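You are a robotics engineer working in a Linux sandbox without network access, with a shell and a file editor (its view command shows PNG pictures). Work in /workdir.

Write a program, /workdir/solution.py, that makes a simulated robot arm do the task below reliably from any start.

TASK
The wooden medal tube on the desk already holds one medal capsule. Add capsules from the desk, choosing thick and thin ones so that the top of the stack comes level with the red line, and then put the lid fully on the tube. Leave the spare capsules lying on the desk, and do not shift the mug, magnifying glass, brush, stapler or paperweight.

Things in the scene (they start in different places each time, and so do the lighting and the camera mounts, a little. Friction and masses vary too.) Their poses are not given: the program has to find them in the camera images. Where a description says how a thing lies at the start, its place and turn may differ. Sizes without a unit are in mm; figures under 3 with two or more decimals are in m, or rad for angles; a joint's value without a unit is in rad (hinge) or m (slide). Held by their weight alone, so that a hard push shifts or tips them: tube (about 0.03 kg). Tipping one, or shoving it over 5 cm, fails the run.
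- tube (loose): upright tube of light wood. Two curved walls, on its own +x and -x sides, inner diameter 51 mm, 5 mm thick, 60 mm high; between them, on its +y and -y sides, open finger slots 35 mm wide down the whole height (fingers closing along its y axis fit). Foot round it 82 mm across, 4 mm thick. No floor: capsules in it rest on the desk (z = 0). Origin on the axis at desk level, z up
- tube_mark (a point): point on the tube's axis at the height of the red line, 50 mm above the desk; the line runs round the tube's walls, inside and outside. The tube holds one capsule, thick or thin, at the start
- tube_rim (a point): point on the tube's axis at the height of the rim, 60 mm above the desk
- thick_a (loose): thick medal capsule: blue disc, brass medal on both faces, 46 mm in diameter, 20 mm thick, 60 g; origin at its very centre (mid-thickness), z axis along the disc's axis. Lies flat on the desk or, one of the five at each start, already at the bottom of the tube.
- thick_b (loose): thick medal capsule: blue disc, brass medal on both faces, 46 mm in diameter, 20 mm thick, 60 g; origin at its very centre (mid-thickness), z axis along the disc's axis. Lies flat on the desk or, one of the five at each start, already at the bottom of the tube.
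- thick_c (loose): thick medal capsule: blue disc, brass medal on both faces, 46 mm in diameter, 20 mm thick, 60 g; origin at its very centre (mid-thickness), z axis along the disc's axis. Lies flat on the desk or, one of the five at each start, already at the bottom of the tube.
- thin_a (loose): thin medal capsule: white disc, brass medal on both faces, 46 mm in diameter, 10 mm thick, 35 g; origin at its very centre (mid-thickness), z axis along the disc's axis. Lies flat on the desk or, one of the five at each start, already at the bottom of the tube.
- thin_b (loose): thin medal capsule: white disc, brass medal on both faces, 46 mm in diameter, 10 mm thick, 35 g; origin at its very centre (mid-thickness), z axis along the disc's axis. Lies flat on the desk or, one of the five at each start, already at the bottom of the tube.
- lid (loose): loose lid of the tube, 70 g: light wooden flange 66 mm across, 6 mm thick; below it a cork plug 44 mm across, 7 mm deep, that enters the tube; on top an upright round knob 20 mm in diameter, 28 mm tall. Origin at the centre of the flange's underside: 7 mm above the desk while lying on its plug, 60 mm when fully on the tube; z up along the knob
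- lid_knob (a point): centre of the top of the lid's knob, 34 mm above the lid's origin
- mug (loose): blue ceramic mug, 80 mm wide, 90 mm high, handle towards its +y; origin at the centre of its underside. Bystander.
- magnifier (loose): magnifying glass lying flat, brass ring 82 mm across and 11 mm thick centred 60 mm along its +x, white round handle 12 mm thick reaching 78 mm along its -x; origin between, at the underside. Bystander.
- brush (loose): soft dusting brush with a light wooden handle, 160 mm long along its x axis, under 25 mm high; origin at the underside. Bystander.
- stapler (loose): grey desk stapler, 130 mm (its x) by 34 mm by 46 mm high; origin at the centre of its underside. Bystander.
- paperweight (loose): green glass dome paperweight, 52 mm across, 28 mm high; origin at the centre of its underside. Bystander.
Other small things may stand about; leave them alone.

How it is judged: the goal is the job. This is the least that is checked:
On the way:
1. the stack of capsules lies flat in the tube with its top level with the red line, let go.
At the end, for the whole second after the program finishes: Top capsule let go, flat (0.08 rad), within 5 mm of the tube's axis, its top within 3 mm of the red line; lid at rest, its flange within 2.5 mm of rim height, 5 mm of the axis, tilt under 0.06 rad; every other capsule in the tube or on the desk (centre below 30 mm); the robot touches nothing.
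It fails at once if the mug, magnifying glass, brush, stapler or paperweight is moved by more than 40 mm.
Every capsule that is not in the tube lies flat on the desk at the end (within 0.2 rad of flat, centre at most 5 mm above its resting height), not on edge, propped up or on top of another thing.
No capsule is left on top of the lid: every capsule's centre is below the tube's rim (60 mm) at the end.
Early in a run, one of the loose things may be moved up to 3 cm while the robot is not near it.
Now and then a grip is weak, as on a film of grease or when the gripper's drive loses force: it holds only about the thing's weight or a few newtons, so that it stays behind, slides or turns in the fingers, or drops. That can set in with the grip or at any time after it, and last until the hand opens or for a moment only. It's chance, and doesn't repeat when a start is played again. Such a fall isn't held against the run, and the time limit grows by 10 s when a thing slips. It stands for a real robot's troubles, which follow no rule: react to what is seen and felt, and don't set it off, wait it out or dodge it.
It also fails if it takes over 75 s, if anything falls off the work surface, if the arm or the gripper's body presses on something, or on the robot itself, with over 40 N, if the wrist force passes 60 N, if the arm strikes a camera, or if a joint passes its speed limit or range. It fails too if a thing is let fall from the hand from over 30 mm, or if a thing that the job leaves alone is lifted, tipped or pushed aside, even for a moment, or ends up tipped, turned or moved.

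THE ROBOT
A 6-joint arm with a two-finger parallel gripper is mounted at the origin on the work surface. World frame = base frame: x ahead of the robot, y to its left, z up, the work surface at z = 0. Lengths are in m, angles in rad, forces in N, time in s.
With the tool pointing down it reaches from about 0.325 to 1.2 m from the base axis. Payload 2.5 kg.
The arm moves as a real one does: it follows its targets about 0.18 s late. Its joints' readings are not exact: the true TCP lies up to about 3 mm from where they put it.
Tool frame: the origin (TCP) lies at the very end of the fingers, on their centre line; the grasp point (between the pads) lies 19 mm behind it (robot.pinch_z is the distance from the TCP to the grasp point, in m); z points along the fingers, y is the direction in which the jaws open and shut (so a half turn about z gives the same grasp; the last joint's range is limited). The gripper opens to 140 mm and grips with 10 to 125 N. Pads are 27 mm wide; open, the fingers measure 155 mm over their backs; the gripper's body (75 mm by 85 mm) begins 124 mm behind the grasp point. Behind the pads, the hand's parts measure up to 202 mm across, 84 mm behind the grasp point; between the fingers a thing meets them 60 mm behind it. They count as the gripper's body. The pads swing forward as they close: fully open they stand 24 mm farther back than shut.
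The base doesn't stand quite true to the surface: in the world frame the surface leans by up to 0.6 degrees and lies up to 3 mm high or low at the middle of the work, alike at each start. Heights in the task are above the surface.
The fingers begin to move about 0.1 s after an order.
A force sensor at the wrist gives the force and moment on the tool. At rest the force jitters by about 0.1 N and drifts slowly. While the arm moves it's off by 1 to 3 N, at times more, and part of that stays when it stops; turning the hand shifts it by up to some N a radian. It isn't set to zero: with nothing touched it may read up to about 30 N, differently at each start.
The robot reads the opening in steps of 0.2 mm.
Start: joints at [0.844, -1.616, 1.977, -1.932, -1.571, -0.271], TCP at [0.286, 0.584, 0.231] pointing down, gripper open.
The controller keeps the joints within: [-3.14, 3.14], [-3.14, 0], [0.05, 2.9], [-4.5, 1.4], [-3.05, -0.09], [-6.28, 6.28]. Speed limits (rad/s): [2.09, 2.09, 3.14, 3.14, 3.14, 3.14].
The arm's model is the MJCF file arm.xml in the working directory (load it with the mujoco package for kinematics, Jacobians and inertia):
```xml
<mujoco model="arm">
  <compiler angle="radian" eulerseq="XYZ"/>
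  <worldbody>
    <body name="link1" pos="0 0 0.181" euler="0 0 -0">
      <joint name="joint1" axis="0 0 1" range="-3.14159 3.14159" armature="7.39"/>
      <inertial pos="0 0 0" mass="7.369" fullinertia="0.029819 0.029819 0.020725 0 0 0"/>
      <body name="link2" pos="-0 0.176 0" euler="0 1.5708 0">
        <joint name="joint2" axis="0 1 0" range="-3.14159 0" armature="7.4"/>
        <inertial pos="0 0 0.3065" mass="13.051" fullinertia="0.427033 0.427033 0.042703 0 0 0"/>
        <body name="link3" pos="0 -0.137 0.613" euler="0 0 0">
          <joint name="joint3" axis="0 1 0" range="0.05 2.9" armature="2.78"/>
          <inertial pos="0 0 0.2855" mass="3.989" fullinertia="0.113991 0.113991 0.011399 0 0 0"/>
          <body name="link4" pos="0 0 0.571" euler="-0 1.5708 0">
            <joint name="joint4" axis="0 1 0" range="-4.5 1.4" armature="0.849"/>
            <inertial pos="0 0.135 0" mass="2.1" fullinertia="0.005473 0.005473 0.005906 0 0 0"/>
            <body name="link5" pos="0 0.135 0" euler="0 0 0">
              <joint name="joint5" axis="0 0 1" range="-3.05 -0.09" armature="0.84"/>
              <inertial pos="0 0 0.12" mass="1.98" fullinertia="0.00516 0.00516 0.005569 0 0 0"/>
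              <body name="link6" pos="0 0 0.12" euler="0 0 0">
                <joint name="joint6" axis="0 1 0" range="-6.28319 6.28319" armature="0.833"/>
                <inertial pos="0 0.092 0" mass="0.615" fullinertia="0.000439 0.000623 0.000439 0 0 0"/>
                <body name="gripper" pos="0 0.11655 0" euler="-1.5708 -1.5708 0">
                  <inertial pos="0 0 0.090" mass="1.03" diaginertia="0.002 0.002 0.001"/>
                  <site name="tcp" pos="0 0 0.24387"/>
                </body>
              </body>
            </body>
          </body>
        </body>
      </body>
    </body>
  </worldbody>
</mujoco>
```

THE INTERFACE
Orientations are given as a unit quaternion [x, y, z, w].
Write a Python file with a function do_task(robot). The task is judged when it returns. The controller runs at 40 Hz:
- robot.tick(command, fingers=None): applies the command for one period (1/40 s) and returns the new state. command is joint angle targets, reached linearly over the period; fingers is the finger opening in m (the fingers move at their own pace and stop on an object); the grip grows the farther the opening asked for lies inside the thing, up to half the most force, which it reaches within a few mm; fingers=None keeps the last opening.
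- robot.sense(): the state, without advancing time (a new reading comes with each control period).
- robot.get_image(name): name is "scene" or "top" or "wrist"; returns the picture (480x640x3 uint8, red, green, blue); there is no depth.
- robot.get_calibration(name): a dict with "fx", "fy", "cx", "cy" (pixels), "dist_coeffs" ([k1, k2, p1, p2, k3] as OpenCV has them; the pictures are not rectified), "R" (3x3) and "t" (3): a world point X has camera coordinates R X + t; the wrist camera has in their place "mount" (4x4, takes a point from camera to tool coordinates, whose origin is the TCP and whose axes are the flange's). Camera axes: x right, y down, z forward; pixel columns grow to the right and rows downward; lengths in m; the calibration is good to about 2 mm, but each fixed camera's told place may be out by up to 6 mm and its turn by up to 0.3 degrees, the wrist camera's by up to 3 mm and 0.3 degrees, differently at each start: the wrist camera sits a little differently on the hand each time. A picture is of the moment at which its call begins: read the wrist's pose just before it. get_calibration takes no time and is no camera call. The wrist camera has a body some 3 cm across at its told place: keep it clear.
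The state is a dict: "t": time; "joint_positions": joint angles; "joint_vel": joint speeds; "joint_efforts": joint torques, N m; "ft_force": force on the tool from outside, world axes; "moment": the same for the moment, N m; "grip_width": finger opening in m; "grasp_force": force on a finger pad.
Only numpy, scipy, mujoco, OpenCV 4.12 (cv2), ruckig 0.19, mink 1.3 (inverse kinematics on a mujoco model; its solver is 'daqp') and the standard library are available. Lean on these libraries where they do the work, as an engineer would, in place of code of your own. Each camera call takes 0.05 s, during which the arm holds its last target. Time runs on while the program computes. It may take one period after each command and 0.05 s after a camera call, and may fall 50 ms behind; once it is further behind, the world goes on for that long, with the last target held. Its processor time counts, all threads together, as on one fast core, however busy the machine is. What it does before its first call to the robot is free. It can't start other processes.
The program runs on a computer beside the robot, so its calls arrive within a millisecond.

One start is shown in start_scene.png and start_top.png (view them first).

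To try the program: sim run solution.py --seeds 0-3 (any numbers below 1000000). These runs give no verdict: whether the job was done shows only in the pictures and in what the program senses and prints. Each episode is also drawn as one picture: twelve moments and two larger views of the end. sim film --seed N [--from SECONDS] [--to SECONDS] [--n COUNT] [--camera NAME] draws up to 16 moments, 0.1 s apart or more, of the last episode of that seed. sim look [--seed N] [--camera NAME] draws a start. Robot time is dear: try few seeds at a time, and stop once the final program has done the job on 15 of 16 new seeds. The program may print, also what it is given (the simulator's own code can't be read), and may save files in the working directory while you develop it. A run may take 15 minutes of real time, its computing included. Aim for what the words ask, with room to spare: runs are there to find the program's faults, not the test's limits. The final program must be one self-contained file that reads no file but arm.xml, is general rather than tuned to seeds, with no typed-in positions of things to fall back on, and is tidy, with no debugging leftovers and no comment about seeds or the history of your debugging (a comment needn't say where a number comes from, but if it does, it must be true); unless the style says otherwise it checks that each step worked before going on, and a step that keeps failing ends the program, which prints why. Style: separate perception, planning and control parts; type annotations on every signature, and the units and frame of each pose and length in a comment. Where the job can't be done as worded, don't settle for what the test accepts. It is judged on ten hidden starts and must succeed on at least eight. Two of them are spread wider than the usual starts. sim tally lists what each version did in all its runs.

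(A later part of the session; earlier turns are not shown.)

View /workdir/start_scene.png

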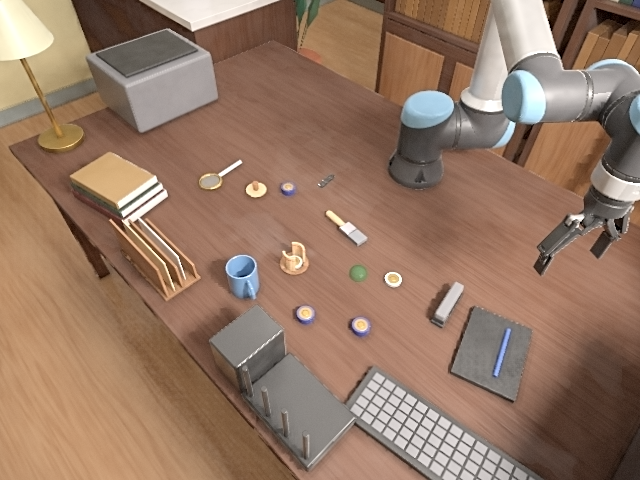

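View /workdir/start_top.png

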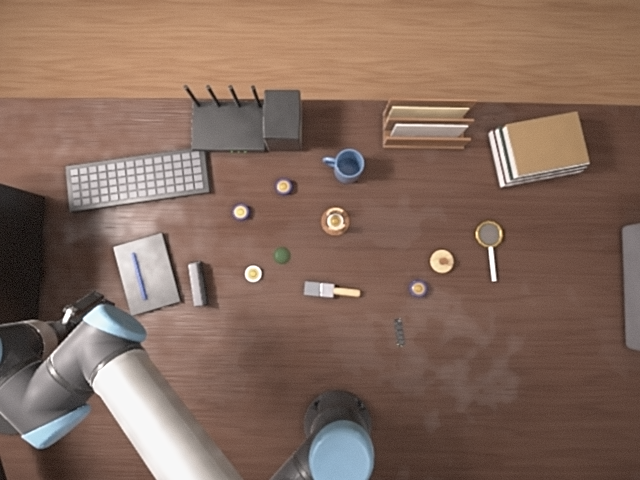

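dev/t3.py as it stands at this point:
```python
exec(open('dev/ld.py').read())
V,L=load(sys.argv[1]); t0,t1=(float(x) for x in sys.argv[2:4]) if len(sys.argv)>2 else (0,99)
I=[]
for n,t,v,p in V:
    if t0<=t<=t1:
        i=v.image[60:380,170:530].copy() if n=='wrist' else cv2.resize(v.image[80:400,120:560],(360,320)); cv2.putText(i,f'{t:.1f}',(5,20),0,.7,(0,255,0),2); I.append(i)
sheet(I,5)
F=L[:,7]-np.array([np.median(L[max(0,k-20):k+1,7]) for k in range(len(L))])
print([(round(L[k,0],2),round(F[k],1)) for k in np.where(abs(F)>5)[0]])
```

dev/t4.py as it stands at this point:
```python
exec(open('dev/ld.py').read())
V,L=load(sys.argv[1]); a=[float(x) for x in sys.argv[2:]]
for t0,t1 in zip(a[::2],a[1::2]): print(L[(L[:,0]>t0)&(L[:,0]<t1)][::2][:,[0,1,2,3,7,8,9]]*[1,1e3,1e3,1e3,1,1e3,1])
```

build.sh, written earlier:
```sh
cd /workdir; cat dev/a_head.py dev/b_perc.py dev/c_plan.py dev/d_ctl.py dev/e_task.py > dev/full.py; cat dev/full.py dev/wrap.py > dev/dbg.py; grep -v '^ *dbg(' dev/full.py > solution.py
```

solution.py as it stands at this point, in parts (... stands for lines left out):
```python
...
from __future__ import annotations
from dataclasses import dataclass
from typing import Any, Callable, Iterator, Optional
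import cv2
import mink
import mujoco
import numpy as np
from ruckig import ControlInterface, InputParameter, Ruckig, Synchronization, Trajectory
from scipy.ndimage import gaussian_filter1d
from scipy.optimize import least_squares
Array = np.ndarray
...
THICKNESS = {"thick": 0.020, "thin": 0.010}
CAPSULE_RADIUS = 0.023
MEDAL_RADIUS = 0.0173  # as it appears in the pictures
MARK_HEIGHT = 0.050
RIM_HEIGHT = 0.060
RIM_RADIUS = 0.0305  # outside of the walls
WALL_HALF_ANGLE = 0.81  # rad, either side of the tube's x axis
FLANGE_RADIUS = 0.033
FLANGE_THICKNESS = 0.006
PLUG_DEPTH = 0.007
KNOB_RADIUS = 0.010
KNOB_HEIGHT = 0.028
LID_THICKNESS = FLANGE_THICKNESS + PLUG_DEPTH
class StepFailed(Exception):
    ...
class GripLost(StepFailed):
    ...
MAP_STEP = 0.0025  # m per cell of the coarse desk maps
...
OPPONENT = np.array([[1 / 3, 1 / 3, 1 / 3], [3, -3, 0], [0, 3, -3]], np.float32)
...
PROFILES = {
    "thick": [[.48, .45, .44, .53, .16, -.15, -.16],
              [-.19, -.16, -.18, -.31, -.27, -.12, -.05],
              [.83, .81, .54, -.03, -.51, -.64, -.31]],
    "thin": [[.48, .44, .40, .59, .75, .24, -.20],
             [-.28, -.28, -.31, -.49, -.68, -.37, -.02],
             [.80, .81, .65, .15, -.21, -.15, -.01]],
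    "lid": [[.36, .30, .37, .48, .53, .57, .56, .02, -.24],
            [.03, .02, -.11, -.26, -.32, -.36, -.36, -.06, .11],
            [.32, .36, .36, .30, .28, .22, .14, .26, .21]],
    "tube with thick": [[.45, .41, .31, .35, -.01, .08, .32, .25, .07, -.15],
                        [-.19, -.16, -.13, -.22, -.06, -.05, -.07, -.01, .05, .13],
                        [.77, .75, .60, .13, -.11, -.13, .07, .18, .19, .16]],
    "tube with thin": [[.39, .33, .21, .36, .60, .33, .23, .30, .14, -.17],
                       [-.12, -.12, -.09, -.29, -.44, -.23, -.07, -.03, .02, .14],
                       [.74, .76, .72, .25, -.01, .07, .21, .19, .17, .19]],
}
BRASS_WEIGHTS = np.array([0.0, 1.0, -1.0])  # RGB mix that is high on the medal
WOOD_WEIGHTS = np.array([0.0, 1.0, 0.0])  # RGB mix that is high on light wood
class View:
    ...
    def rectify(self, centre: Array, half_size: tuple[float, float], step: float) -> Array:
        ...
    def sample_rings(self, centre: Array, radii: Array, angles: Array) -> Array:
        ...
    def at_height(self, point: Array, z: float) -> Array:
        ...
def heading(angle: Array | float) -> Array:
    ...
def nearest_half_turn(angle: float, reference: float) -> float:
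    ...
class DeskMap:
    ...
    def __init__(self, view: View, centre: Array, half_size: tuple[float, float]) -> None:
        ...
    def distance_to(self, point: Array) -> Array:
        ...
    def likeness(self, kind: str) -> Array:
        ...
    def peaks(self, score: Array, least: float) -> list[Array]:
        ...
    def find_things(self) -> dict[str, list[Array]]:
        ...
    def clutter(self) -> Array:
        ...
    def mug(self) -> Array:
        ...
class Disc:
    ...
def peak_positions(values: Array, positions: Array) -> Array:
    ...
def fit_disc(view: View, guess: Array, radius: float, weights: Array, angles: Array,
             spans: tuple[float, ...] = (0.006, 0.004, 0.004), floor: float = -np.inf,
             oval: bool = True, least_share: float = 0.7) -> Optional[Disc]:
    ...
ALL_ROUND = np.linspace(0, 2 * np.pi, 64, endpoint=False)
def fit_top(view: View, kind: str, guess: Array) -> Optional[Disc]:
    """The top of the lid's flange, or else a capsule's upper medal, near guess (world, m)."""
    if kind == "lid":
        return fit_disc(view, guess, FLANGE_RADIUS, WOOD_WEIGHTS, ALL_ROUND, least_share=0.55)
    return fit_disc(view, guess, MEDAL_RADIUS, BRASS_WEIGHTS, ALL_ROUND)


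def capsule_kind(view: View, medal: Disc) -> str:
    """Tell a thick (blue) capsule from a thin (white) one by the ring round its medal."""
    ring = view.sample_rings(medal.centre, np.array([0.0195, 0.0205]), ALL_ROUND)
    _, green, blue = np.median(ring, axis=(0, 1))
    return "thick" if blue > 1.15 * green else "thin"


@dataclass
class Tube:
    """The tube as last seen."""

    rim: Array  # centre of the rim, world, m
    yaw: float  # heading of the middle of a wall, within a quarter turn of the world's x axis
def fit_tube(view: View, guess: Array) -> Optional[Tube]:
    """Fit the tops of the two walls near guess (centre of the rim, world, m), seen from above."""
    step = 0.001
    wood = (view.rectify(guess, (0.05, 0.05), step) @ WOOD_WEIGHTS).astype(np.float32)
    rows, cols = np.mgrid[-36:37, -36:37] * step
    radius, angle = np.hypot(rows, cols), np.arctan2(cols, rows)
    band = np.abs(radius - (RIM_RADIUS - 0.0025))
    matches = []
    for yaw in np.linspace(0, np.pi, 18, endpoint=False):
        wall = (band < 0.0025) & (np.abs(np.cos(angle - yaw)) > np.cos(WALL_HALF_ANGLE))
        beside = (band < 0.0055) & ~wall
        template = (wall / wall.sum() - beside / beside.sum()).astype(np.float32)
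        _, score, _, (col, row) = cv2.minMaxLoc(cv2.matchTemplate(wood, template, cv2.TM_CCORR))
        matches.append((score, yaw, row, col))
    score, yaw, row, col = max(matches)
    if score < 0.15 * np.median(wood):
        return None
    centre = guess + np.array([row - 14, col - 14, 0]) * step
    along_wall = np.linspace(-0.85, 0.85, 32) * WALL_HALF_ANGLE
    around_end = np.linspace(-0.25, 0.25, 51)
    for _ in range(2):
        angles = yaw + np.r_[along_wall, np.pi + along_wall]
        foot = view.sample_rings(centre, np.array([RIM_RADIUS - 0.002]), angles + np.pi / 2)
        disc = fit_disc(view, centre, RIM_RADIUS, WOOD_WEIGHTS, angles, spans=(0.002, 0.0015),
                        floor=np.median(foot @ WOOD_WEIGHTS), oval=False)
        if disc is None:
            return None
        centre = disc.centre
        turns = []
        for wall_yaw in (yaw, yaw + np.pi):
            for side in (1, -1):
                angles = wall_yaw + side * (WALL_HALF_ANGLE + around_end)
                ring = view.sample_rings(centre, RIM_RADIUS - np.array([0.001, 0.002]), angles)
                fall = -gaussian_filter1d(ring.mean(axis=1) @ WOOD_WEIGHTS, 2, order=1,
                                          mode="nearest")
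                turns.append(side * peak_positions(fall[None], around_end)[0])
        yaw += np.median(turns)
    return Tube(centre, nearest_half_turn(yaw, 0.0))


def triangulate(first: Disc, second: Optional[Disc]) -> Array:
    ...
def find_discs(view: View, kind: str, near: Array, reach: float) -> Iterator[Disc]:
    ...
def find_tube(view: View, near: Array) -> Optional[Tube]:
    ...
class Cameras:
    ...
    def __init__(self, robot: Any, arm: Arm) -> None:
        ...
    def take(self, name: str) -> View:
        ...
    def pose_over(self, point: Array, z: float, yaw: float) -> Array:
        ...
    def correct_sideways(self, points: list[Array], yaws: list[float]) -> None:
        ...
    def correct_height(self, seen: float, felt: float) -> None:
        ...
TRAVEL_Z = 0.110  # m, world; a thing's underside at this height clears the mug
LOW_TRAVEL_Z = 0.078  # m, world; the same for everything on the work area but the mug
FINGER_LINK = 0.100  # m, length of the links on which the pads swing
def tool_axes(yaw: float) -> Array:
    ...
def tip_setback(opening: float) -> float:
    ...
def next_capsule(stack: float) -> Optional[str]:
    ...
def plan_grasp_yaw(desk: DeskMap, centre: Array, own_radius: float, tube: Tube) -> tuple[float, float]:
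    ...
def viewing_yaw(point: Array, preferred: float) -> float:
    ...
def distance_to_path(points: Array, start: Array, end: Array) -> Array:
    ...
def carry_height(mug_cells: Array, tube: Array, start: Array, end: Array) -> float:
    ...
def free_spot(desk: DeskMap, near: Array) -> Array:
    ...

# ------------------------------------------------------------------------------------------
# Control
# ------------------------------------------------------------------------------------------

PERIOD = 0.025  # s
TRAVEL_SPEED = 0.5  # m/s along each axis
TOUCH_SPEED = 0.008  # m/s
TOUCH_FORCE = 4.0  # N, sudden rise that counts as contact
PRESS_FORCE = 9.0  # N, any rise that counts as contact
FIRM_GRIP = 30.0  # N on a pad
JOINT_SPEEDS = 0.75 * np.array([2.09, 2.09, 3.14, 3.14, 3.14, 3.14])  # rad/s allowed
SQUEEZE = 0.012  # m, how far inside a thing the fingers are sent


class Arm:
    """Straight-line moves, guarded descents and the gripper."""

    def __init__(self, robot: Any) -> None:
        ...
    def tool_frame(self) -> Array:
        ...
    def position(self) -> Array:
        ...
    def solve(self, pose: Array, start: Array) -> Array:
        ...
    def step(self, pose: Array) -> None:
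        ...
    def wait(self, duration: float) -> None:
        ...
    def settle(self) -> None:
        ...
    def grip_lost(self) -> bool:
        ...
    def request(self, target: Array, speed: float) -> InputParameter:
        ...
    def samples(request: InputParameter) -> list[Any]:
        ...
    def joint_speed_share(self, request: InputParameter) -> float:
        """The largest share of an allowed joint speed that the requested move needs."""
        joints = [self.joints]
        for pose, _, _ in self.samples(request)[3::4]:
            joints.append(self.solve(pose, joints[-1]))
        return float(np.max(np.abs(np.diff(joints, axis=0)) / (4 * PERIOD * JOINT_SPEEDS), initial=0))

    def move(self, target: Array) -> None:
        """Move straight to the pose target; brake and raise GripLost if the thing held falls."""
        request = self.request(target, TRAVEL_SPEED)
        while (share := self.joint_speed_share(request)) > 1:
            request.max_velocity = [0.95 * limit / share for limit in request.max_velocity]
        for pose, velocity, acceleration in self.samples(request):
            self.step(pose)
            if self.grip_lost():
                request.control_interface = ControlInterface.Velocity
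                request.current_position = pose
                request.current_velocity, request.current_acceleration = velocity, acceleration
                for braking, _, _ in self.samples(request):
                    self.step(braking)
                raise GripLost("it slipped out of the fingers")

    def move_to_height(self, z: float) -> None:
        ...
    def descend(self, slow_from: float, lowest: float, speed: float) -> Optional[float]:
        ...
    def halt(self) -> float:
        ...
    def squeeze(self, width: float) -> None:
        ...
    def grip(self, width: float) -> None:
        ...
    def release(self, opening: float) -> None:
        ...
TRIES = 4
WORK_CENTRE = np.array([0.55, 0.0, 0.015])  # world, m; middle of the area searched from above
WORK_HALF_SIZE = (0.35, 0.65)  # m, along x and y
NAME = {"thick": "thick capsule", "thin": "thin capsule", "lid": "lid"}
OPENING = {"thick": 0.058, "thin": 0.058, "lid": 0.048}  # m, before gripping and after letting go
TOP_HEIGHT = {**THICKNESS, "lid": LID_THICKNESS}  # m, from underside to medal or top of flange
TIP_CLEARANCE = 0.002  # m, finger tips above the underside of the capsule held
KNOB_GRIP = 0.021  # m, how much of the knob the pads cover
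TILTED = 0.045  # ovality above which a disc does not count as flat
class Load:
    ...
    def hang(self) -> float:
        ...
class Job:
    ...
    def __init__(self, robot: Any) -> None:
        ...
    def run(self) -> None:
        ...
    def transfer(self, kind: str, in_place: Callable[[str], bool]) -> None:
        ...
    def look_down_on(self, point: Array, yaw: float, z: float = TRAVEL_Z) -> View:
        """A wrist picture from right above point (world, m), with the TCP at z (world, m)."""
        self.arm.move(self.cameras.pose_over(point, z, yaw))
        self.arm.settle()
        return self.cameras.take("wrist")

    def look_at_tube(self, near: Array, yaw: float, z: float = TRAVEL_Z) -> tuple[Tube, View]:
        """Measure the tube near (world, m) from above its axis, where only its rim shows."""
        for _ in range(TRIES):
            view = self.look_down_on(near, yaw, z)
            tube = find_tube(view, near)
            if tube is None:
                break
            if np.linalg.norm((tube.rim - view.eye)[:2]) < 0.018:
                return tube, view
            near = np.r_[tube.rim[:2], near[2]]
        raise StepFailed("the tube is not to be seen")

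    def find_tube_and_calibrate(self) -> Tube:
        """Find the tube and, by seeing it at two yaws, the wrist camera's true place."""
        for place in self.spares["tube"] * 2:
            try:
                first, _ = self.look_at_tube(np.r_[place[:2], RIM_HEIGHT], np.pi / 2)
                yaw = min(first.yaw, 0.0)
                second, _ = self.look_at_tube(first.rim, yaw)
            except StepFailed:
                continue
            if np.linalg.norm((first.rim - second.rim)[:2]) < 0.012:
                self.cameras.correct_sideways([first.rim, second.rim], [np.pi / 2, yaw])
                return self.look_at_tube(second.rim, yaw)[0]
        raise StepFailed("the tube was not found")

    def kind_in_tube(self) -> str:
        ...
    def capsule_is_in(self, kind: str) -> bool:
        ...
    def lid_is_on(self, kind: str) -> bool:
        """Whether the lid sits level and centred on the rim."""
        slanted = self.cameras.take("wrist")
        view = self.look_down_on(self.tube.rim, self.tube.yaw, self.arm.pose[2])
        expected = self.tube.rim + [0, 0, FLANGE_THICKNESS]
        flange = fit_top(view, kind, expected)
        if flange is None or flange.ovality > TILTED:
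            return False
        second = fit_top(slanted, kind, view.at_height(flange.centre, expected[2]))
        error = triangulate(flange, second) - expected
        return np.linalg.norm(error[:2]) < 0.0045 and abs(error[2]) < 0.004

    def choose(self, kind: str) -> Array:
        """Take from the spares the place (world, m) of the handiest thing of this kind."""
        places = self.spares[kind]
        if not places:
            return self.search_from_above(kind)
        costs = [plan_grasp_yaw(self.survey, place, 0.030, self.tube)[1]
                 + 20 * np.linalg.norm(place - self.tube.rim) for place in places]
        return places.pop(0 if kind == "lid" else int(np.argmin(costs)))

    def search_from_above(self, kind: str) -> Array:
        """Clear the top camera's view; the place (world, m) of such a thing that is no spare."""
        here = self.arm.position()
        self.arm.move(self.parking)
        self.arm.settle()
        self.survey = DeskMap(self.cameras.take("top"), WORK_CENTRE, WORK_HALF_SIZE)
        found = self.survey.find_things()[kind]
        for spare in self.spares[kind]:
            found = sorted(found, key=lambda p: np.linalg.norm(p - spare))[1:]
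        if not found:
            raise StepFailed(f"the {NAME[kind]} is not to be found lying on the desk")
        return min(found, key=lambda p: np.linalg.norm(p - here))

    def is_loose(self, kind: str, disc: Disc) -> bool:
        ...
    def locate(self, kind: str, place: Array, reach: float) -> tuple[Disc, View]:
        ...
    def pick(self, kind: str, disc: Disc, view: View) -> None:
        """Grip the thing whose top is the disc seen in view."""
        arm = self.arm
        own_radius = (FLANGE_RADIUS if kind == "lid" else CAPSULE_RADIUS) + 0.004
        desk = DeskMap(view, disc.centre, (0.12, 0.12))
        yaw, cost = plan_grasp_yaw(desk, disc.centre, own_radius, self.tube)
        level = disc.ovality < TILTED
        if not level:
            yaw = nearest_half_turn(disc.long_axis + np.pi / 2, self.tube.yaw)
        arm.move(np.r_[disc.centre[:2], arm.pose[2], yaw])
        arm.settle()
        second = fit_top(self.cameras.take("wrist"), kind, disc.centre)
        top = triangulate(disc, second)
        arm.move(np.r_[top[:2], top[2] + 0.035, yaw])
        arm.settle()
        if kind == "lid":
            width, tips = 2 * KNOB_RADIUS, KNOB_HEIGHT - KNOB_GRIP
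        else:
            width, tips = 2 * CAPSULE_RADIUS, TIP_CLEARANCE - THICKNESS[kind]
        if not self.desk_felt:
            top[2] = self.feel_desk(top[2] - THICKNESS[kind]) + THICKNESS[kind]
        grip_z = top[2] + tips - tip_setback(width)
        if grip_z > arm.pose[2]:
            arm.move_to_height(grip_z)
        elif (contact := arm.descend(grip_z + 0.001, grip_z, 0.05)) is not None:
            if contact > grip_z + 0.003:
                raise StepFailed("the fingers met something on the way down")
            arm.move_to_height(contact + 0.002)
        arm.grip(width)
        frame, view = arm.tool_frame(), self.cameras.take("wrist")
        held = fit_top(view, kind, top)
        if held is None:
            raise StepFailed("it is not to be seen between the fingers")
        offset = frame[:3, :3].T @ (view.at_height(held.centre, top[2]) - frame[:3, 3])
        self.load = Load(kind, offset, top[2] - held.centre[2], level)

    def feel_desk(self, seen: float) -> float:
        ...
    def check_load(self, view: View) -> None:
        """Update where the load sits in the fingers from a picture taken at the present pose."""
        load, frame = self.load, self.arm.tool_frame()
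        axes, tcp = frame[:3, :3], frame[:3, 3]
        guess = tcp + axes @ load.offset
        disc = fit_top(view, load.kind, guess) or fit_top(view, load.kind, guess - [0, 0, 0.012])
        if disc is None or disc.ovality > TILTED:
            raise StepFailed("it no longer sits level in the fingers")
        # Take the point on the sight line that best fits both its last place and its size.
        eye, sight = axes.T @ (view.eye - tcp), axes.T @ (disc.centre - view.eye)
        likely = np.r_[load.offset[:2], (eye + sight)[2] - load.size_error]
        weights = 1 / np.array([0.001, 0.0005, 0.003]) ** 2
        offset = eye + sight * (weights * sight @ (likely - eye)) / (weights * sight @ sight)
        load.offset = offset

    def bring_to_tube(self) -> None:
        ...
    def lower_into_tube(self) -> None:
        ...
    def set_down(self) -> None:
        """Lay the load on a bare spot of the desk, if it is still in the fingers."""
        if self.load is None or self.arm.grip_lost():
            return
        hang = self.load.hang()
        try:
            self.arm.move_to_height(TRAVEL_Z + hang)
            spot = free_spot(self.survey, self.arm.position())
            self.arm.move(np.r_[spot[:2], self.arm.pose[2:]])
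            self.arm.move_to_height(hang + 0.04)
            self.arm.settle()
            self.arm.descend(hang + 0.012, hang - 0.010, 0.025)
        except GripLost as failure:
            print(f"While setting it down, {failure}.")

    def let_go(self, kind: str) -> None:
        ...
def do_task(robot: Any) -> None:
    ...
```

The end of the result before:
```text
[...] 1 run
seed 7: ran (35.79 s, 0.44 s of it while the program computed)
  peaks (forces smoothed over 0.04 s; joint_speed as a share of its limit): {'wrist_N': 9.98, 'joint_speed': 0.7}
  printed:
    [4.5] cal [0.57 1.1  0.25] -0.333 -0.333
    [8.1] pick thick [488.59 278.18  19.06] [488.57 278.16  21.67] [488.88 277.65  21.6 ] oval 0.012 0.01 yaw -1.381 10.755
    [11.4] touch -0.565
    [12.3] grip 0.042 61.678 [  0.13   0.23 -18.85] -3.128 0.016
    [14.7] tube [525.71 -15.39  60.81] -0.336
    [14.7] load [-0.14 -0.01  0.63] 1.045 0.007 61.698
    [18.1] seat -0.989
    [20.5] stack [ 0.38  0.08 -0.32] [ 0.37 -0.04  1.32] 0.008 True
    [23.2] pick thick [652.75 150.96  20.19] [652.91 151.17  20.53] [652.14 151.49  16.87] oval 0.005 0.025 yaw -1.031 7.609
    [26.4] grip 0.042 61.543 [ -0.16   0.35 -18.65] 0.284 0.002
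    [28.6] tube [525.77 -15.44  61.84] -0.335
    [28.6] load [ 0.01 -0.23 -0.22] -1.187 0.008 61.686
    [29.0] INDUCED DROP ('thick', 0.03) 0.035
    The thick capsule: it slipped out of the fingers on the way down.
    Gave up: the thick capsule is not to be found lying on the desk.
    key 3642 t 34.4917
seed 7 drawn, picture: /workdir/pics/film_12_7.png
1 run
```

```bash
cd /workdir; python dev/t3.py 1788 46 70 >/dev/null; cp m.png m1.png; python dev/t3.py 3642 28 70 >/dev/null; cp m.png m2.png;  python dev/t3.py 724 39 70 >/dev/null; python -c "
import cv2,numpy as np
cv2.imwrite('m.png',np.vstack([cv2.imread(f) for f in ('m1.png','m2.png','m.png')]))"; python dev/t4.py 724 42.2 46; python dev/t4.py 3642 28.8 30;  sim film --seed 7 --from 28.8 --to 30.3 --n 16 --camera wrist
```

View /workdir/m.png

```text
[[ 42.22 521.8   13.71  98.7   -3.08  17.92  21.33]
 [ 42.27 521.8   13.71  98.7   -2.96  17.92  21.33]
 [ 42.32 521.8   13.71  98.7   -3.03  17.92  21.33]
 [ 42.37 521.8   13.71  98.7   -2.95  17.92  21.33]
 [ 42.47 522.05  13.77  98.69  -3.09  17.92  21.33]
 [ 42.52 523.8   14.17  98.62  -3.01  17.92  21.33]
 [ 42.57 528.52  15.26  98.42  -2.91  17.92  21.33]
 [ 42.62 536.89  17.2   98.07  -3.14  17.92  21.33]
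 [ 42.67 548.04  19.77  97.61  -3.35  17.92  21.33]
 [ 42.72 560.47  22.65  97.1   -3.47  17.92  21.33]
 [ 42.77 572.68  25.47  96.59  -3.26  17.92  21.33]
 [ 42.82 583.18  27.89  96.16  -2.67  17.92  21.33]
 [ 42.87 590.54  29.59  95.85  -3.27  17.92  21.33]
 [ 42.92 594.27  30.46  95.7   -3.04  17.92  21.33]
 [ 42.97 595.44  30.73  95.65  -3.43  17.92  21.33]
 [ 43.02 595.53  30.75  95.64  -2.17  17.92  21.33]
 [ 43.07 595.53  30.75  95.64  -3.    17.92  21.33]
 [ 43.12 595.53  30.75  95.64  -3.18  17.92  21.33]
 [ 43.17 595.53  30.75  95.64  -3.42  17.92  21.33]
 [ 43.22 595.53  30.75  95.64  -3.5   17.92  21.33]
 [ 43.27 595.53  30.75  95.64  -3.47  17.92  21.33]
 [ 43.32 595.53  30.75  95.64  -3.54  17.92  21.33]
 [ 43.37 595.53  30.75  95.64  -3.39  17.92  21.33]
 [ 43.42 595.53  30.75  95.61  -3.31  17.92  21.33]
 [ 43.47 595.53  30.75  94.84  -3.2   17.92  21.33]
 [ 43.52 595.53  30.75  93.16  -2.91  17.92  21.33]
 [ 43.57 595.53  30.75  91.41  -2.96  17.92  21.33]
 [ 43.62 595.53  30.75  89.66  -3.09  17.92  21.33]
 [ 43.67 595.53  30.75  87.91  -3.13  17.92  21.33]
 [ 43.72 595.53  30.75  86.16  -3.47  17.92  21.33]
 [ 43.77 595.53  30.75  84.41  -3.42  17.92  21.33]
 [ 43.82 595.53  30.75  82.71  -3.17  17.92  21.33]
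 [ 43.87 595.53  30.75  81.78  -3.33  17.92  21.33]
 [ 43.92 595.53  30.75  81.44  -3.48  17.92  21.33]
 [ 43.97 595.53  30.75  81.04  -3.26  17.92  21.33]
 [ 44.02 595.53  30.75  80.64  -3.23  17.92  21.33]
 [ 44.07 595.53  30.75  80.24  -3.56  17.92  21.33]
 [ 44.12 595.53  30.75  79.84  -3.63  17.92  21.33]
 [ 44.17 595.53  30.75  79.44  -3.24  17.92  21.33]
 [ 44.22 595.53  30.75  79.04  -3.19  17.92  21.33]
 [ 44.27 595.53  30.75  78.64  -3.42  17.92  21.33]
 [ 44.32 595.53  30.75  78.24  -3.37  17.92  21.33]
 [ 44.37 595.53  30.75  77.84  -3.56  17.92  21.33]
 [ 44.42 595.53  30.75  77.44  -3.46  17.92  21.33]
 [ 44.47 595.53  30.75  77.04  -3.55  17.92  21.33]
 [ 44.52 595.53  30.75  76.64  -3.44  17.92  21.33]
 [ 44.57 595.53  30.75  76.24  -3.32  17.92  21.33]
 [ 44.62 595.53  30.75  75.84  -3.38  17.92  21.33]
 [ 44.67 595.53  30.75  75.44  -3.13  17.92  21.33]
 [ 44.72 595.53  30.75  75.04  -3.07  17.92  21.33]
 [ 44.77 595.53  30.75  74.64  -3.28  17.92  21.33]
 [ 44.82 595.53  30.75  74.24  -3.05  17.92  21.33]
 [ 44.87 595.53  30.75  73.84  -3.22  17.92  21.33]
 [ 44.92 595.53  30.75  73.44  -3.24  17.92  21.33]
 [ 44.97 595.53  30.75  73.04  -3.3   17.92  21.33]
 [ 45.02 595.53  30.75  72.64  -3.08  17.92  21.33]
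 [ 45.07 595.53  30.75  72.24  -3.21  17.92  21.33]
 [ 45.12 595.53  30.75  71.84  -3.14  17.92  21.33]
 [ 45.17 595.53  30.75  71.44  -3.07  17.92  21.34]
 [ 45.22 595.53  30.75  71.04  -0.95  17.92  21.54]
 [ 45.27 595.53  30.75  70.64   0.17  17.92  21.66]
 [ 45.32 595.53  30.75  70.24   0.16  17.92  21.38]
 [ 45.37 595.53  30.75  69.84  -0.1   17.92  21.34]
 [ 45.42 595.53  30.75  69.64  -0.16  18.13  21.33]
 [ 45.47 595.53  30.75  69.64  -0.3   18.13  21.34]
 [ 45.52 595.53  30.75  69.64  -0.3   18.13  21.33]
 [ 45.57 595.53  30.75  69.64  -0.23  18.13  21.34]
 [ 45.62 595.53  30.75  69.64  -0.2   18.13  21.33]
 [ 45.67 595.53  30.75  69.64  -0.15  18.13  21.34]
 [ 45.72 595.53  30.75  69.64  -2.52  28.02   0.  ]
 [ 45.77 595.53  30.75  69.64  -2.53  40.38   0.  ]
 [ 45.82 595.53  30.75  69.68  -2.58  47.59   0.  ]
 [ 45.87 595.53  30.75  70.49  -2.56  48.     0.  ]
 [ 45.92 595.53  30.75  73.55  -2.76  48.     0.  ]
 [ 45.97 595.53  30.75  80.02  -2.87  48.     0.  ]]
[[ 28.81 476.6  -14.31  97.99   0.62  42.23  61.69]
 [ 28.86 489.21 -14.58  91.59   0.71  42.23  61.69]
 [ 28.91 501.69 -14.85  85.27   0.42  42.23  61.69]
 [ 28.96 512.54 -15.09  79.76   0.88  42.23  61.69]
 [ 29.01 520.31 -15.26  75.82  -0.12  42.23  61.69]
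 [ 29.06 524.42 -15.34  73.74   0.61  42.23  61.69]
 [ 29.11 525.81 -15.37  73.04   0.05  42.23  61.69]
 [ 29.16 525.95 -15.38  72.96  -0.44  46.35   0.5 ]
 [ 29.21 525.95 -15.38  72.96   0.23  49.85   0.  ]
 [ 29.26 525.95 -15.38  72.96   0.49  50.06   0.  ]
 [ 29.31 525.95 -15.38  72.96   0.82  40.17   0.  ]
 [ 29.36 525.95 -15.38  72.96   1.05  34.81   0.  ]
 [ 29.41 525.95 -15.38  72.96   0.69  34.61   0.  ]
 [ 29.46 525.95 -15.38  72.96   0.84  34.61   0.  ]
 [ 29.51 525.95 -15.38  72.96   0.73  34.61   0.  ]
 [ 29.56 525.95 -15.38  72.96   0.76  34.61   0.  ]
 [ 29.61 525.95 -15.38  72.93   0.88  34.61   0.  ]
 [ 29.66 525.95 -15.38  73.23   0.76  34.61   0.  ]
 [ 29.71 525.95 -15.38  73.38   0.68  34.61   0.  ]
 [ 29.76 525.95 -15.38  73.38   0.82  34.61   0.  ]
 [ 29.81 525.95 -15.38  73.38   0.8   38.73   0.  ]
 [ 29.86 525.95 -15.38  73.38   0.81  50.68   0.  ]
 [ 29.91 525.95 -15.38  73.41   0.72  57.68   0.  ]
 [ 29.96 525.95 -15.38  74.23   0.75  57.89   0.  ]]
picture: /workdir/pics/part_0_7.png
```

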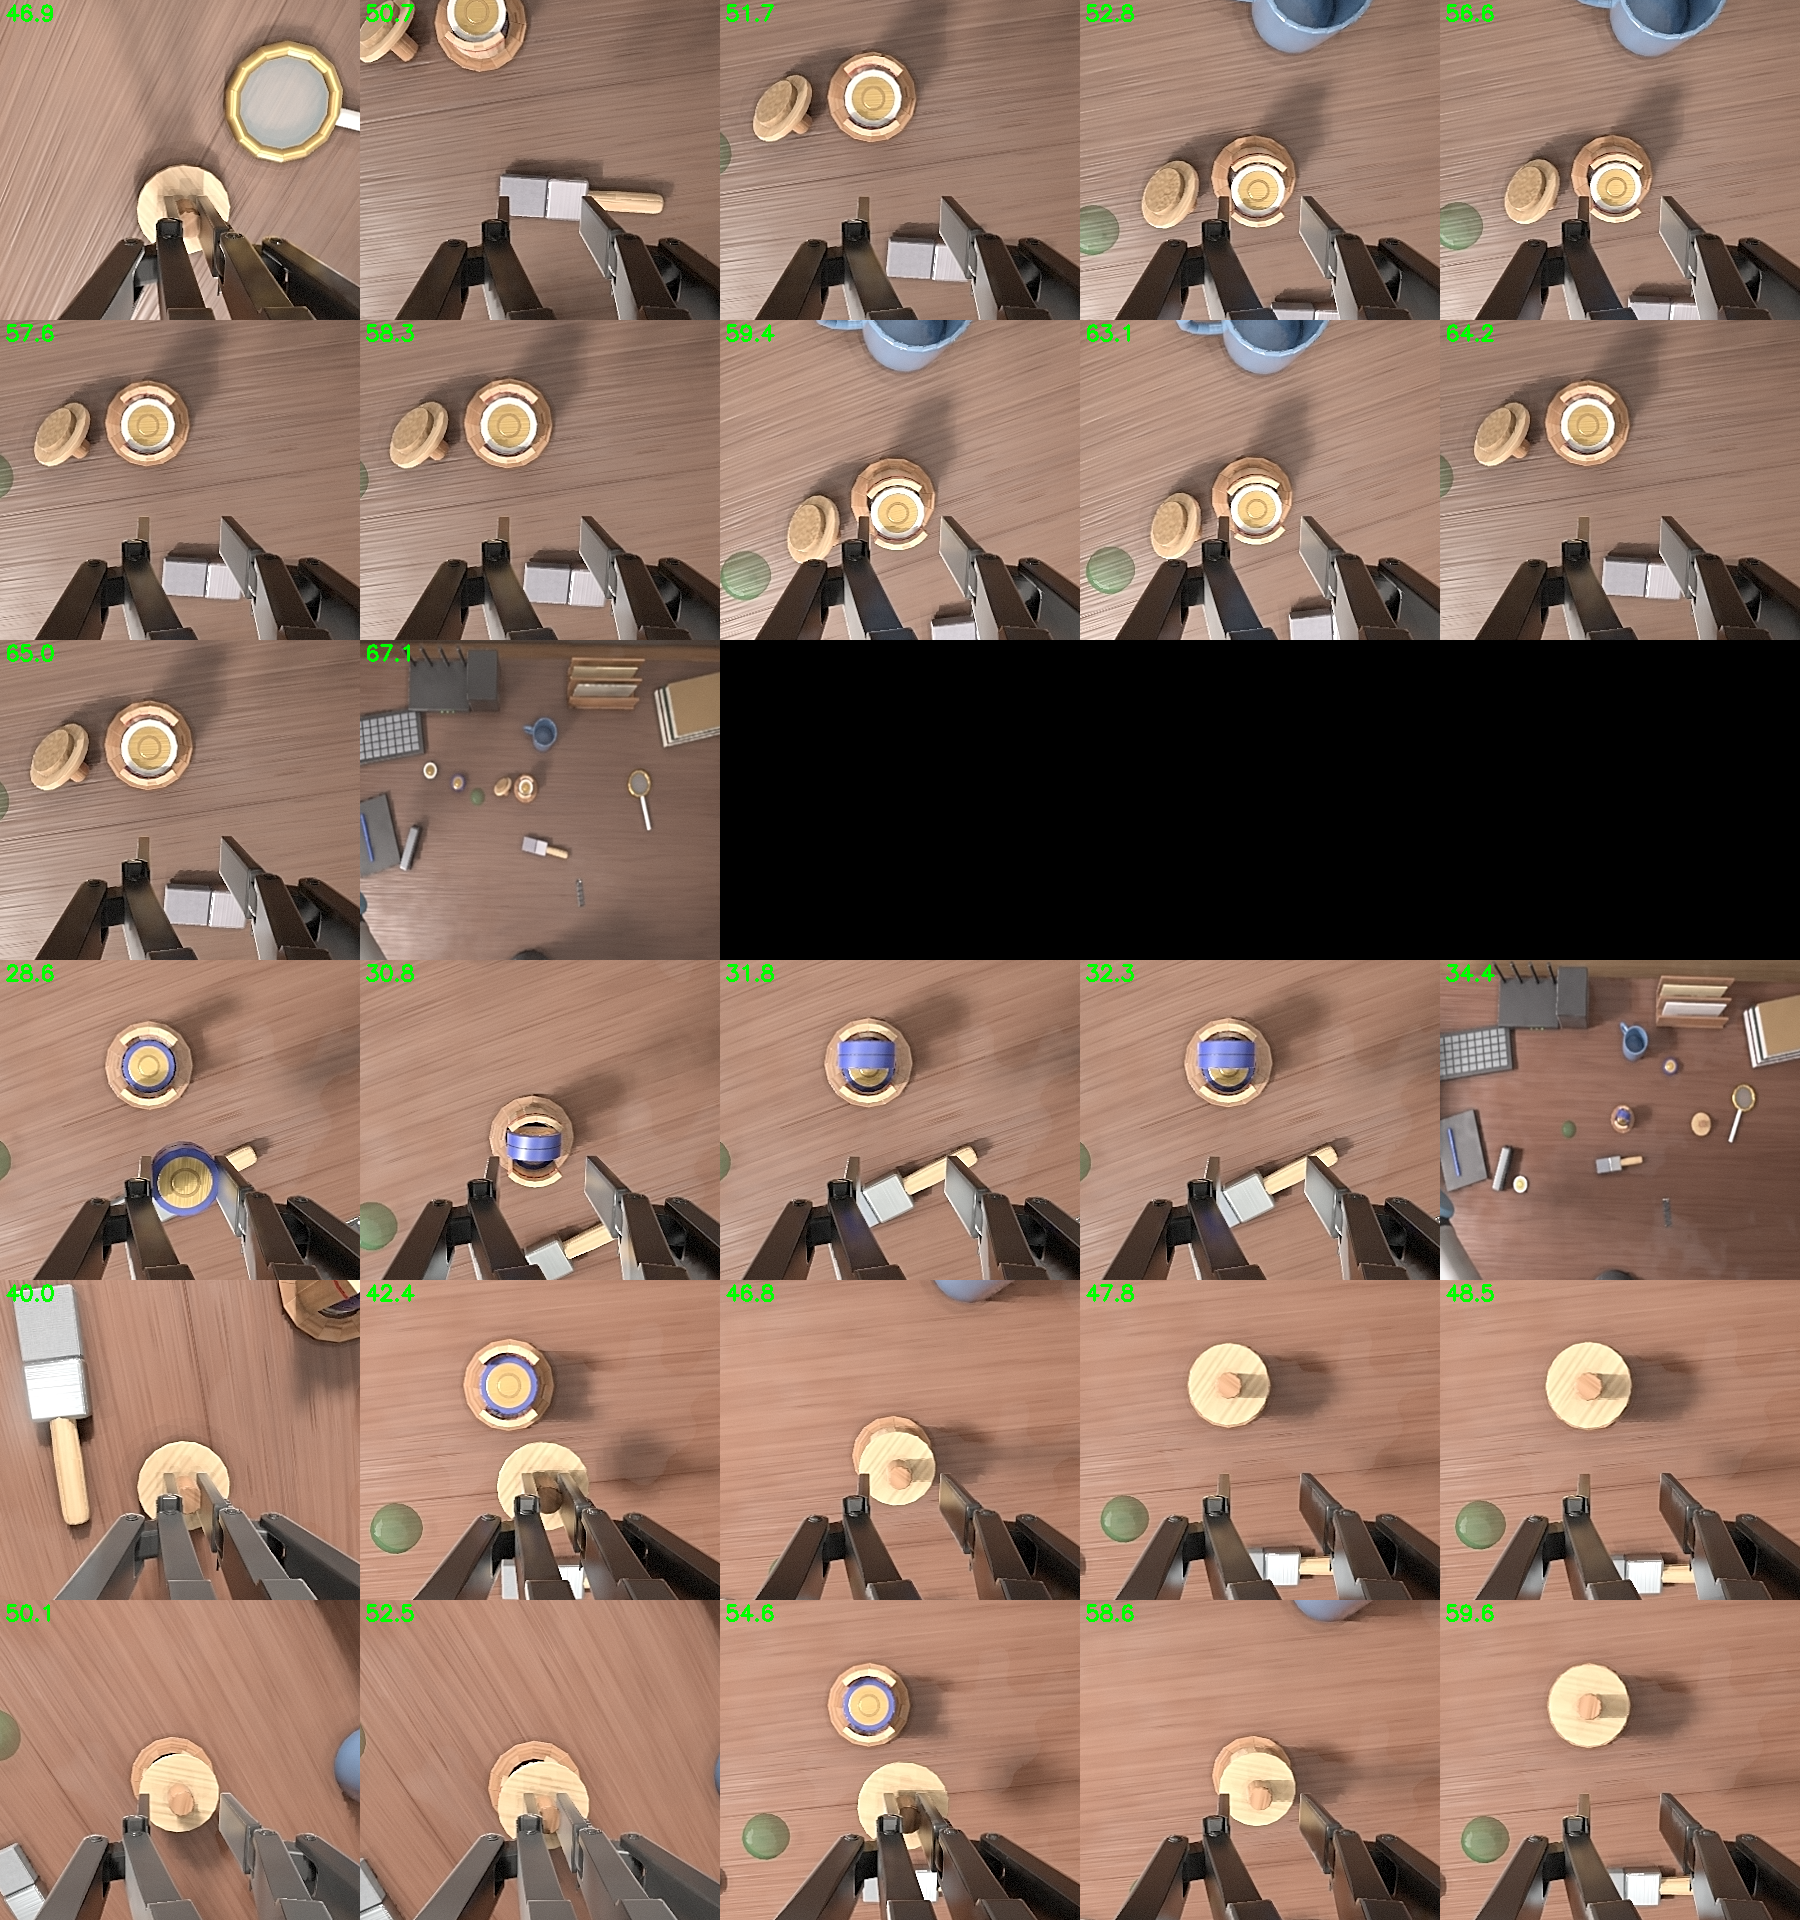

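```bash
cd /workdir; python - <<'E'
exec(open('dev/ed.py').read())
span('b_perc','''    if kind == "lid":
        return fit_disc''','def capsule_kind','''    if kind != "lid":
        return fit_disc(view, guess, MEDAL_RADIUS, BRASS_WEIGHTS, ALL_ROUND)
    flange = fit_disc(view, guess, FLANGE_RADIUS, WOOD_WEIGHTS, ALL_ROUND, least_share=0.55)
    # The open tube has much the same outline as the lid, but shows a medal.
    is_tube = flange is not None and fit_top(view, "thick", flange.centre) is not None
    return None if is_tube else flange


''')
span('e_task','''        """Whether the lid sits level''','    def choose','''        """Whether the lid sits level at the rim, so near the axis that its plug must be inside."""
        view = self.look_down_on(self.tube.rim, self.tube.yaw, self.arm.pose[2])
        expected = self.tube.rim + [0, 0, FLANGE_THICKNESS]
        flange = fit_top(view, kind, expected)
        if flange is None or flange.ovality > TILTED:
            return False
        error = flange.centre - expected
        dbg("lid", error * 1e3, flange.ovality)
        return np.linalg.norm(error[:2]) < 0.0034 and abs(error[2]) < 0.008

''')
rep('b_perc','nearest_half_turn(yaw, 0.0))','float(yaw))')
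rep('b_perc','heading of the middle of a wall, within a quarter turn of the world\'s x axis','heading of the middle of either wall')
rep('e_task','                return tube, view\n','                return Tube(tube.rim, nearest_half_turn(tube.yaw, yaw)), view\n')
rep('e_task','yaw = min(first.yaw, 0.0)','yaw = min(nearest_half_turn(first.yaw, 0.0), 0.0)')
rep('c_plan','> 0.11\n','> 0.125\n')
rep('d_ctl','''    def move(self, target: Array) -> None:''','''    def move(self, target: Array, speed: float = TRAVEL_SPEED) -> None:''')
rep('d_ctl','self.request(target, TRAVEL_SPEED)','self.request(target, speed)')
rep('d_ctl','TOUCH_SPEED = 0.008','CARRY_SPEED = 0.22  # m/s along each axis; a thing that falls at this pace does not tumble far\nTOUCH_SPEED = 0.008')
rep('e_task','''        self.arm.move(self.cameras.pose_over(point, z, yaw))
''','''        speed = TRAVEL_SPEED if self.load is None else CARRY_SPEED
        self.arm.move(self.cameras.pose_over(point, z, yaw), speed)
''')
rep('e_task','self.arm.move(np.r_[spot[:2], self.arm.pose[2:]])','self.arm.move(np.r_[spot[:2], self.arm.pose[2:]], CARRY_SPEED)')
rep('e_task','''            raise StepFailed("it no longer sits level in the fingers")
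''','''            raise StepFailed("it no longer sits level in the fingers")
        if self.arm.state["grasp_force"] < FAILING_GRIP:
            raise StepFailed("the grip has become too weak to take it over the tube")
''')
rep('d_ctl','FIRM_GRIP = 30.0  # N on a pad\n','FIRM_GRIP = 30.0  # N on a pad\nFAILING_GRIP = 5.0  # N on a pad\n')
rep('e_task','is not to be found lying on the desk','is neither in place nor lying flat on the desk')
E
cat > dev/t6.py <<'E'
exec(open('dev/ld.py').read())
for key,c in (('1788',[.5619,.0176,.066]),('724',[.5946,.0307,.066])):
  V,L=load(key)
  for n,t,v,p in V:
    if t>39 and n=='wrist' and np.linalg.norm(v.eye[:2]-c[:2])<.09:
        D=fit_top(v,'lid',np.array(c)); print(key,round(t,1),D and (D.centre-c)*1e3,[d.centre*1e3 for d in find_discs(v,'lid',np.r_[c[:2],.013],.09)])
E
sh dev/build.sh; python dev/t6.py; sim run dev/dbg.py --seeds 8-14 | tee dev/r1.txt | grep -v -E '\] (tube|cal|grip)'
```

```text
1788 40.0 None []
1788 41.1 None []
1788 50.7 None [array([549.44,  15.41,  62.64])]
1788 51.7 None []
1788 52.8 None []
1788 56.6 None []
1788 57.6 None []
1788 58.3 None []
1788 59.4 None []
1788 63.1 None []
1788 64.2 None []
1788 65.0 None []
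724 42.4 None []
724 46.8 [1.44 0.11 0.37] [array([596.01,  30.76,  66.2 ]), array([596.05,  30.81,  66.39])]
724 47.8 [ 0.82 -0.14  6.65] [array([595.41,  30.57,  72.76]), array([595.44,  30.56,  72.57])]
724 48.5 [1.42 0.   2.21] [array([596.04,  30.7 ,  68.16]), array([596.01,  30.7 ,  68.25])]
724 50.1 [1.7  0.07 0.9 ] [array([596.3 ,  30.78,  66.94]), array([596.3 ,  30.77,  66.89])]
724 52.5 [ 1.98 -0.12  1.38] [array([599.57,  44.31,  44.74]), array([596.58,  30.57,  67.38])]
724 54.6 None []
724 58.6 [ 0.61 -0.26 -0.42] [array([595.19,  30.5 ,  65.7 ]), array([595.21,  30.44,  65.59]), array([595.21,  30.43,  65.55])]
724 59.6 [ 0.89 -0.23  5.  ] [array([595.48,  30.48,  71.04]), array([595.49,  30.47,  70.97])]
seed 8: ran (49.74 s, 0.29 s of it while the program computed)
  peaks (forces smoothed over 0.04 s; joint_speed as a share of its limit): {'wrist_N': 9.05, 'joint_speed': 0.62}
  printed:
    [8.1] pick thick [541.86 257.51  18.62] [541.99 257.5   20.58] [541.78 257.71  19.5 ] oval 0.009 0.014 yaw 1.647 13.809
    [11.2] touch 0.422
    [15.2] load [-0.04 -0.13  0.07] -0.322 0.013 61.694
    [18.5] seat -1.765
    [20.8] stack [ 0.36 -0.26 -1.28] [ 0.67 -0.67 -0.12] 0.011 True
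    [23.7] pick thin [ 467.69 -257.36   12.14] [ 467.64 -257.37   10.56] [ 467.68 -257.31   12.37] oval 0.006 0.003 yaw 1.385 7.508
    [28.9] load [ 0.06  0.   -0.18] -0.346 0.012 61.669
    [31.5] seat -0.879
    [33.7] stack [ 0.02 -0.15 -1.47] [ 0.34 -0.57 -1.67] 0.003 True
    [37.3] pick lid [526.53 375.96  10.14] [526.67 376.01  11.59] [526.33 376.34  11.98] oval 0.007 0.007 yaw 1.739 8.936
    [43.6] load [-0.37 -0.33  0.86] 0.71 0.013 60.94
    [46.2] seat -4.118
    [48.4] lid [ 0.76 -0.47  0.32] 0.004
    Done: the stack is level with the line and the lid is on.
    key 793 t 48.4417
seed 9: ran (46.06 s, 0.28 s of it while the program computed)
  peaks (forces smoothed over 0.04 s; joint_speed as a share of its limit): {'wrist_N': 15.15, 'joint_speed': 0.57}
  printed:
    [7.5] pick thick [457.53 213.64  18.15] [457.72 213.61  21.54] [457.72 214.04  20.01] oval 0.003 0.005 yaw 0.768 10.333
    [10.7] touch 0.441
    [14.1] load [-0.12 -0.21  0.25] -0.296 0.006 61.684
    [17.4] seat -1.929
    [19.6] stack [ 0.64  0.05 -0.92] [ 0.84 -0.21  1.94] 0.004 True
    [22.0] pick thin [ 541.76 -224.5    11.86] [ 541.86 -224.65   11.34] [ 541.56 -224.66   10.73] oval 0.011 0.007 yaw 0.334 0.34
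    [27.2] load [ 0.03  0.17 -0.35] 0.279 0.01 61.666
    [29.8] seat -1.361
    [32.0] stack [ 0.39  0.35 -0.87] [ 0.61  0.08 -2.46] 0.011 True
    [34.8] pick lid [ 601.19 -317.89   14.  ] [ 601.24 -317.87   15.38] [ 601.36 -317.45   15.98] oval 0.004 0.009 yaw 0.858 3.282
    [40.1] load [ 0.04  0.03 -0.37] -0.368 0.015 60.95
    [42.6] seat -3.416
    [44.8] lid [1.05 0.1  0.81] 0.009
    Done: the stack is level with the line and the lid is on.
    key 4885 t 44.7583
seed 10: ran (47.93 s, 0.3 s of it while the program computed)
  peaks (forces smoothed over 0.04 s; joint_speed as a share of its limit): {'wrist_N': 10.09, 'joint_speed': 0.59}
  printed:
    [8.2] pick thick [471.09 217.07  15.42] [471.38 217.23  18.03] [470.79 217.64  12.7 ] oval 0.002 0.042 yaw -1.383 8.573
    [11.0] touch 3.235
    [14.7] load [-0.15 -0.08  0.29] 0.487 0.006 61.701
    [18.0] seat -2.422
    [20.3] stack [ 0.98 -0.02 -0.68] [ 0.95 -0.18  0.05] 0.003 True
    [22.8] pick thin [ 641.62 -313.78   14.87] [ 641.57 -313.88   17.  ] [ 642.4  -313.89   18.2 ] oval 0.005 0.01 yaw -0.423 1.429
    [28.1] load [0.21 0.19 0.  ] 0.061 0.005 61.662
    [30.8] seat -1.0
    [33.0] stack [ 0.13  0.23 -1.19] [ 0.11  0.05 -3.27] 0.009 True
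    [36.1] pick lid [493.53 321.59  11.27] [493.71 321.7   12.02] [493.45 321.68  10.76] oval 0.009 0.008 yaw -1.12 7.084
    [42.0] load [-0.17 -0.21  0.15] -0.089 0.009 60.95
    [44.5] seat -2.797
    [46.6] lid [ 0.58 -0.01  2.33] 0.003
    Done: the stack is level with the line and the lid is on.
    key 1244 t 46.625
seed 11: ran (48.04 s, 0.34 s of it while the program computed)
  peaks (forces smoothed over 0.04 s; joint_speed as a share of its limit): {'wrist_N': 13.31, 'joint_speed': 0.63}
  printed:
    [7.9] pick thick [ 427.42 -282.51   19.91] [ 427.26 -282.87   22.81] [ 427.7  -282.58   21.09] oval 0.008 0.013 yaw -0.569 2.255
    [11.0] touch 1.629
    [14.2] load [ 0.17  0.11 -0.09] -0.149 0.004 61.697
    [17.6] seat -0.801
    [20.0] stack [ 0.21 -0.19 -0.2 ] [ 0.12 -0.52  1.07] 0.01 True
    [23.0] pick thick [500.62 123.56  20.36] [500.64 123.56  20.28] [500.51 124.12  18.06] oval 0.009 0.009 yaw -1.708 9.046
    [28.6] load [-0.02 -0.14 -0.14] -0.665 0.001 61.671
    [31.4] seat 0.051
    [33.7] stack [-0.17 -0.18 -1.1 ] [-0.26 -0.53 -0.91] 0.006 True
    [36.7] pick lid [ 528.28 -351.26   17.05] [ 528.11 -351.36   14.55] [ 528.14 -350.56   14.13] oval 0.004 0.007 yaw -1.705 6.118
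    [42.1] load [-0.15 -0.23  0.77] 0.332 0.01 60.954
    [44.5] seat -1.783
    [46.7] lid [-0.47 -0.44 -2.11] 0.013
    Done: the stack is level with the line and the lid is on.
    key 5249 t 46.7417
seed 12: ran (46.4 s, 0.28 s of it while the program computed)
  peaks (forces smoothed over 0.04 s; joint_speed as a share of its limit): {'wrist_N': 14.43, 'joint_speed': 0.59}
  printed:
    [7.8] pick thick [594.93 163.49  21.79] [595.04 163.4   24.68] [595.16 163.73  23.21] oval 0.011 0.01 yaw 0.485 8.788
    [11.3] touch -1.925
    [14.5] load [-0.1  -0.12  0.13] -0.039 0.007 61.691
    [17.6] seat -0.193
    [20.0] stack [0.52 0.01 0.65] [ 0.49 -0.35  2.91] 0.006 True
    [22.6] pick thin [481.93 139.46   9.45] [482.01 139.25   6.47] [481.18 139.09   5.79] oval 0.011 0.011 yaw 0.137 7.436
    [27.6] load [ 0.05 -0.16 -0.05] -0.844 0.008 61.672
    [30.1] seat 0.236
    [32.3] stack [-0.02 -0.02  0.4 ] [-0.06 -0.48 -0.98] 0.003 True
    [35.0] pick lid [ 562.63 -181.8    12.39] [ 562.87 -182.11   13.34] [ 562.85 -181.6    13.67] oval 0.008 0.008 yaw 0.4 4.771
    [40.2] load [ 0.01 -0.03  0.96] 0.831 0.007 60.938
    [42.9] seat -3.944
    [45.1] lid [ 0.84 -0.28  0.94] 0.003
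    Done: the stack is level with the line and the lid is on.
    key 2889 t 45.1
seed 13: ran (47.29 s, 0.22 s of it while the program computed)
  peaks (forces smoothed over 0.04 s; joint_speed as a share of its limit): {'wrist_N': 12.04, 'joint_speed': 0.61}
  printed:
    [7.5] pick thick [548.6  258.41  19.24] [548.68 258.39  20.68] [548.62 258.43  19.34] oval 0.01 0.011 yaw 0.586 7.03
    [10.8] touch -0.173
    [13.9] load [ 0.04 -0.23 -0.07] -1.24 0.007 61.689
    [17.3] seat -2.534
    [19.7] stack [ 0.99 -0.34 -0.46] [ 1.01 -0.63 -1.24] 0.011 True
    [22.1] pick thin [687.8  114.95  11.96] [687.8  114.62  11.39] [687.54 114.94  10.86] oval 0.003 0.009 yaw -0.289 0.298
    [27.9] load [0.01 0.05 0.32] 0.502 0.004 61.658
    [30.7] seat -1.985
    [33.0] stack [ 0.69 -0.12 -0.63] [ 0.71 -0.4  -3.02] 0.012 True
    [35.7] pick lid [ 585.61 -266.89   15.29] [ 585.51 -267.35   15.11] [ 585.53 -266.89   14.94] oval 0.004 0.013 yaw -0.288 0.453
    [41.6] load [ 0.2   0.01 -2.76] -3.306 0.044 60.952
    [43.8] seat 0.013
    [46.0] lid [ 0.42 -0.44 -1.07] 0.006
    Done: the stack is level with the line and the lid is on.
    key 4600 t 45.9917
seed 14: ran (45.87 s, 0.24 s of it while the program computed)
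  peaks (forces smoothed over 0.04 s; joint_speed as a share of its limit): {'wrist_N': 17.68, 'joint_speed': 0.61}
  printed:
    [7.2] pick thick [316.02 317.38  17.29] [316.22 317.19  18.27] [315.88 317.19  16.32] oval 0.001 0.005 yaw 0.607 2.433
    [10.5] touch -0.169
    [14.1] load [-0.1  -0.18  0.32] -0.119 0.007 61.683
    [17.2] seat -0.964
    [19.6] stack [ 0.14  0.16 -0.97] [ 0.39 -0.11  0.57] 0.008 True
    [21.7] pick thin [603.17  97.01  10.04] [603.39  96.75   6.97] [602.74  96.61   7.5 ] oval 0.005 0.009 yaw 0.432 0.004
    [27.0] load [0.11 0.06 0.18] 0.101 0.014 61.669
    [29.7] seat -1.303
    [31.9] stack [ 0.13  0.23 -1.03] [ 0.4  -0.06 -1.18] 0.005 True
    [34.4] pick lid [ 425.14 -240.83   11.18] [ 425.24 -240.86   12.45] [ 425.44 -240.55   12.93] oval 0.005 0.009 yaw 0.437 0.441
    [39.8] load [ 0.04  0.04 -0.11] -0.05 0.017 60.928
    [42.3] seat -3.759
    [44.6] lid [ 0.94  0.3  -0.67] 0.005
    Done: the stack is level with the line and the lid is on.
    key 1990 t 44.5667
seed 8 drawn, picture: /workdir/pics/film_19_8.png
seed 9 drawn, picture: /workdir/pics/film_19_9.png
seed 10 drawn, picture: /workdir/pics/film_19_10.png
seed 11 drawn, picture: /workdir/pics/film_19_11.png
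seed 12 drawn, picture: /workdir/pics/film_19_12.png
seed 13 drawn, picture: /workdir/pics/film_19_13.png
seed 14 drawn, picture: /workdir/pics/film_19_14.png
7 run
```

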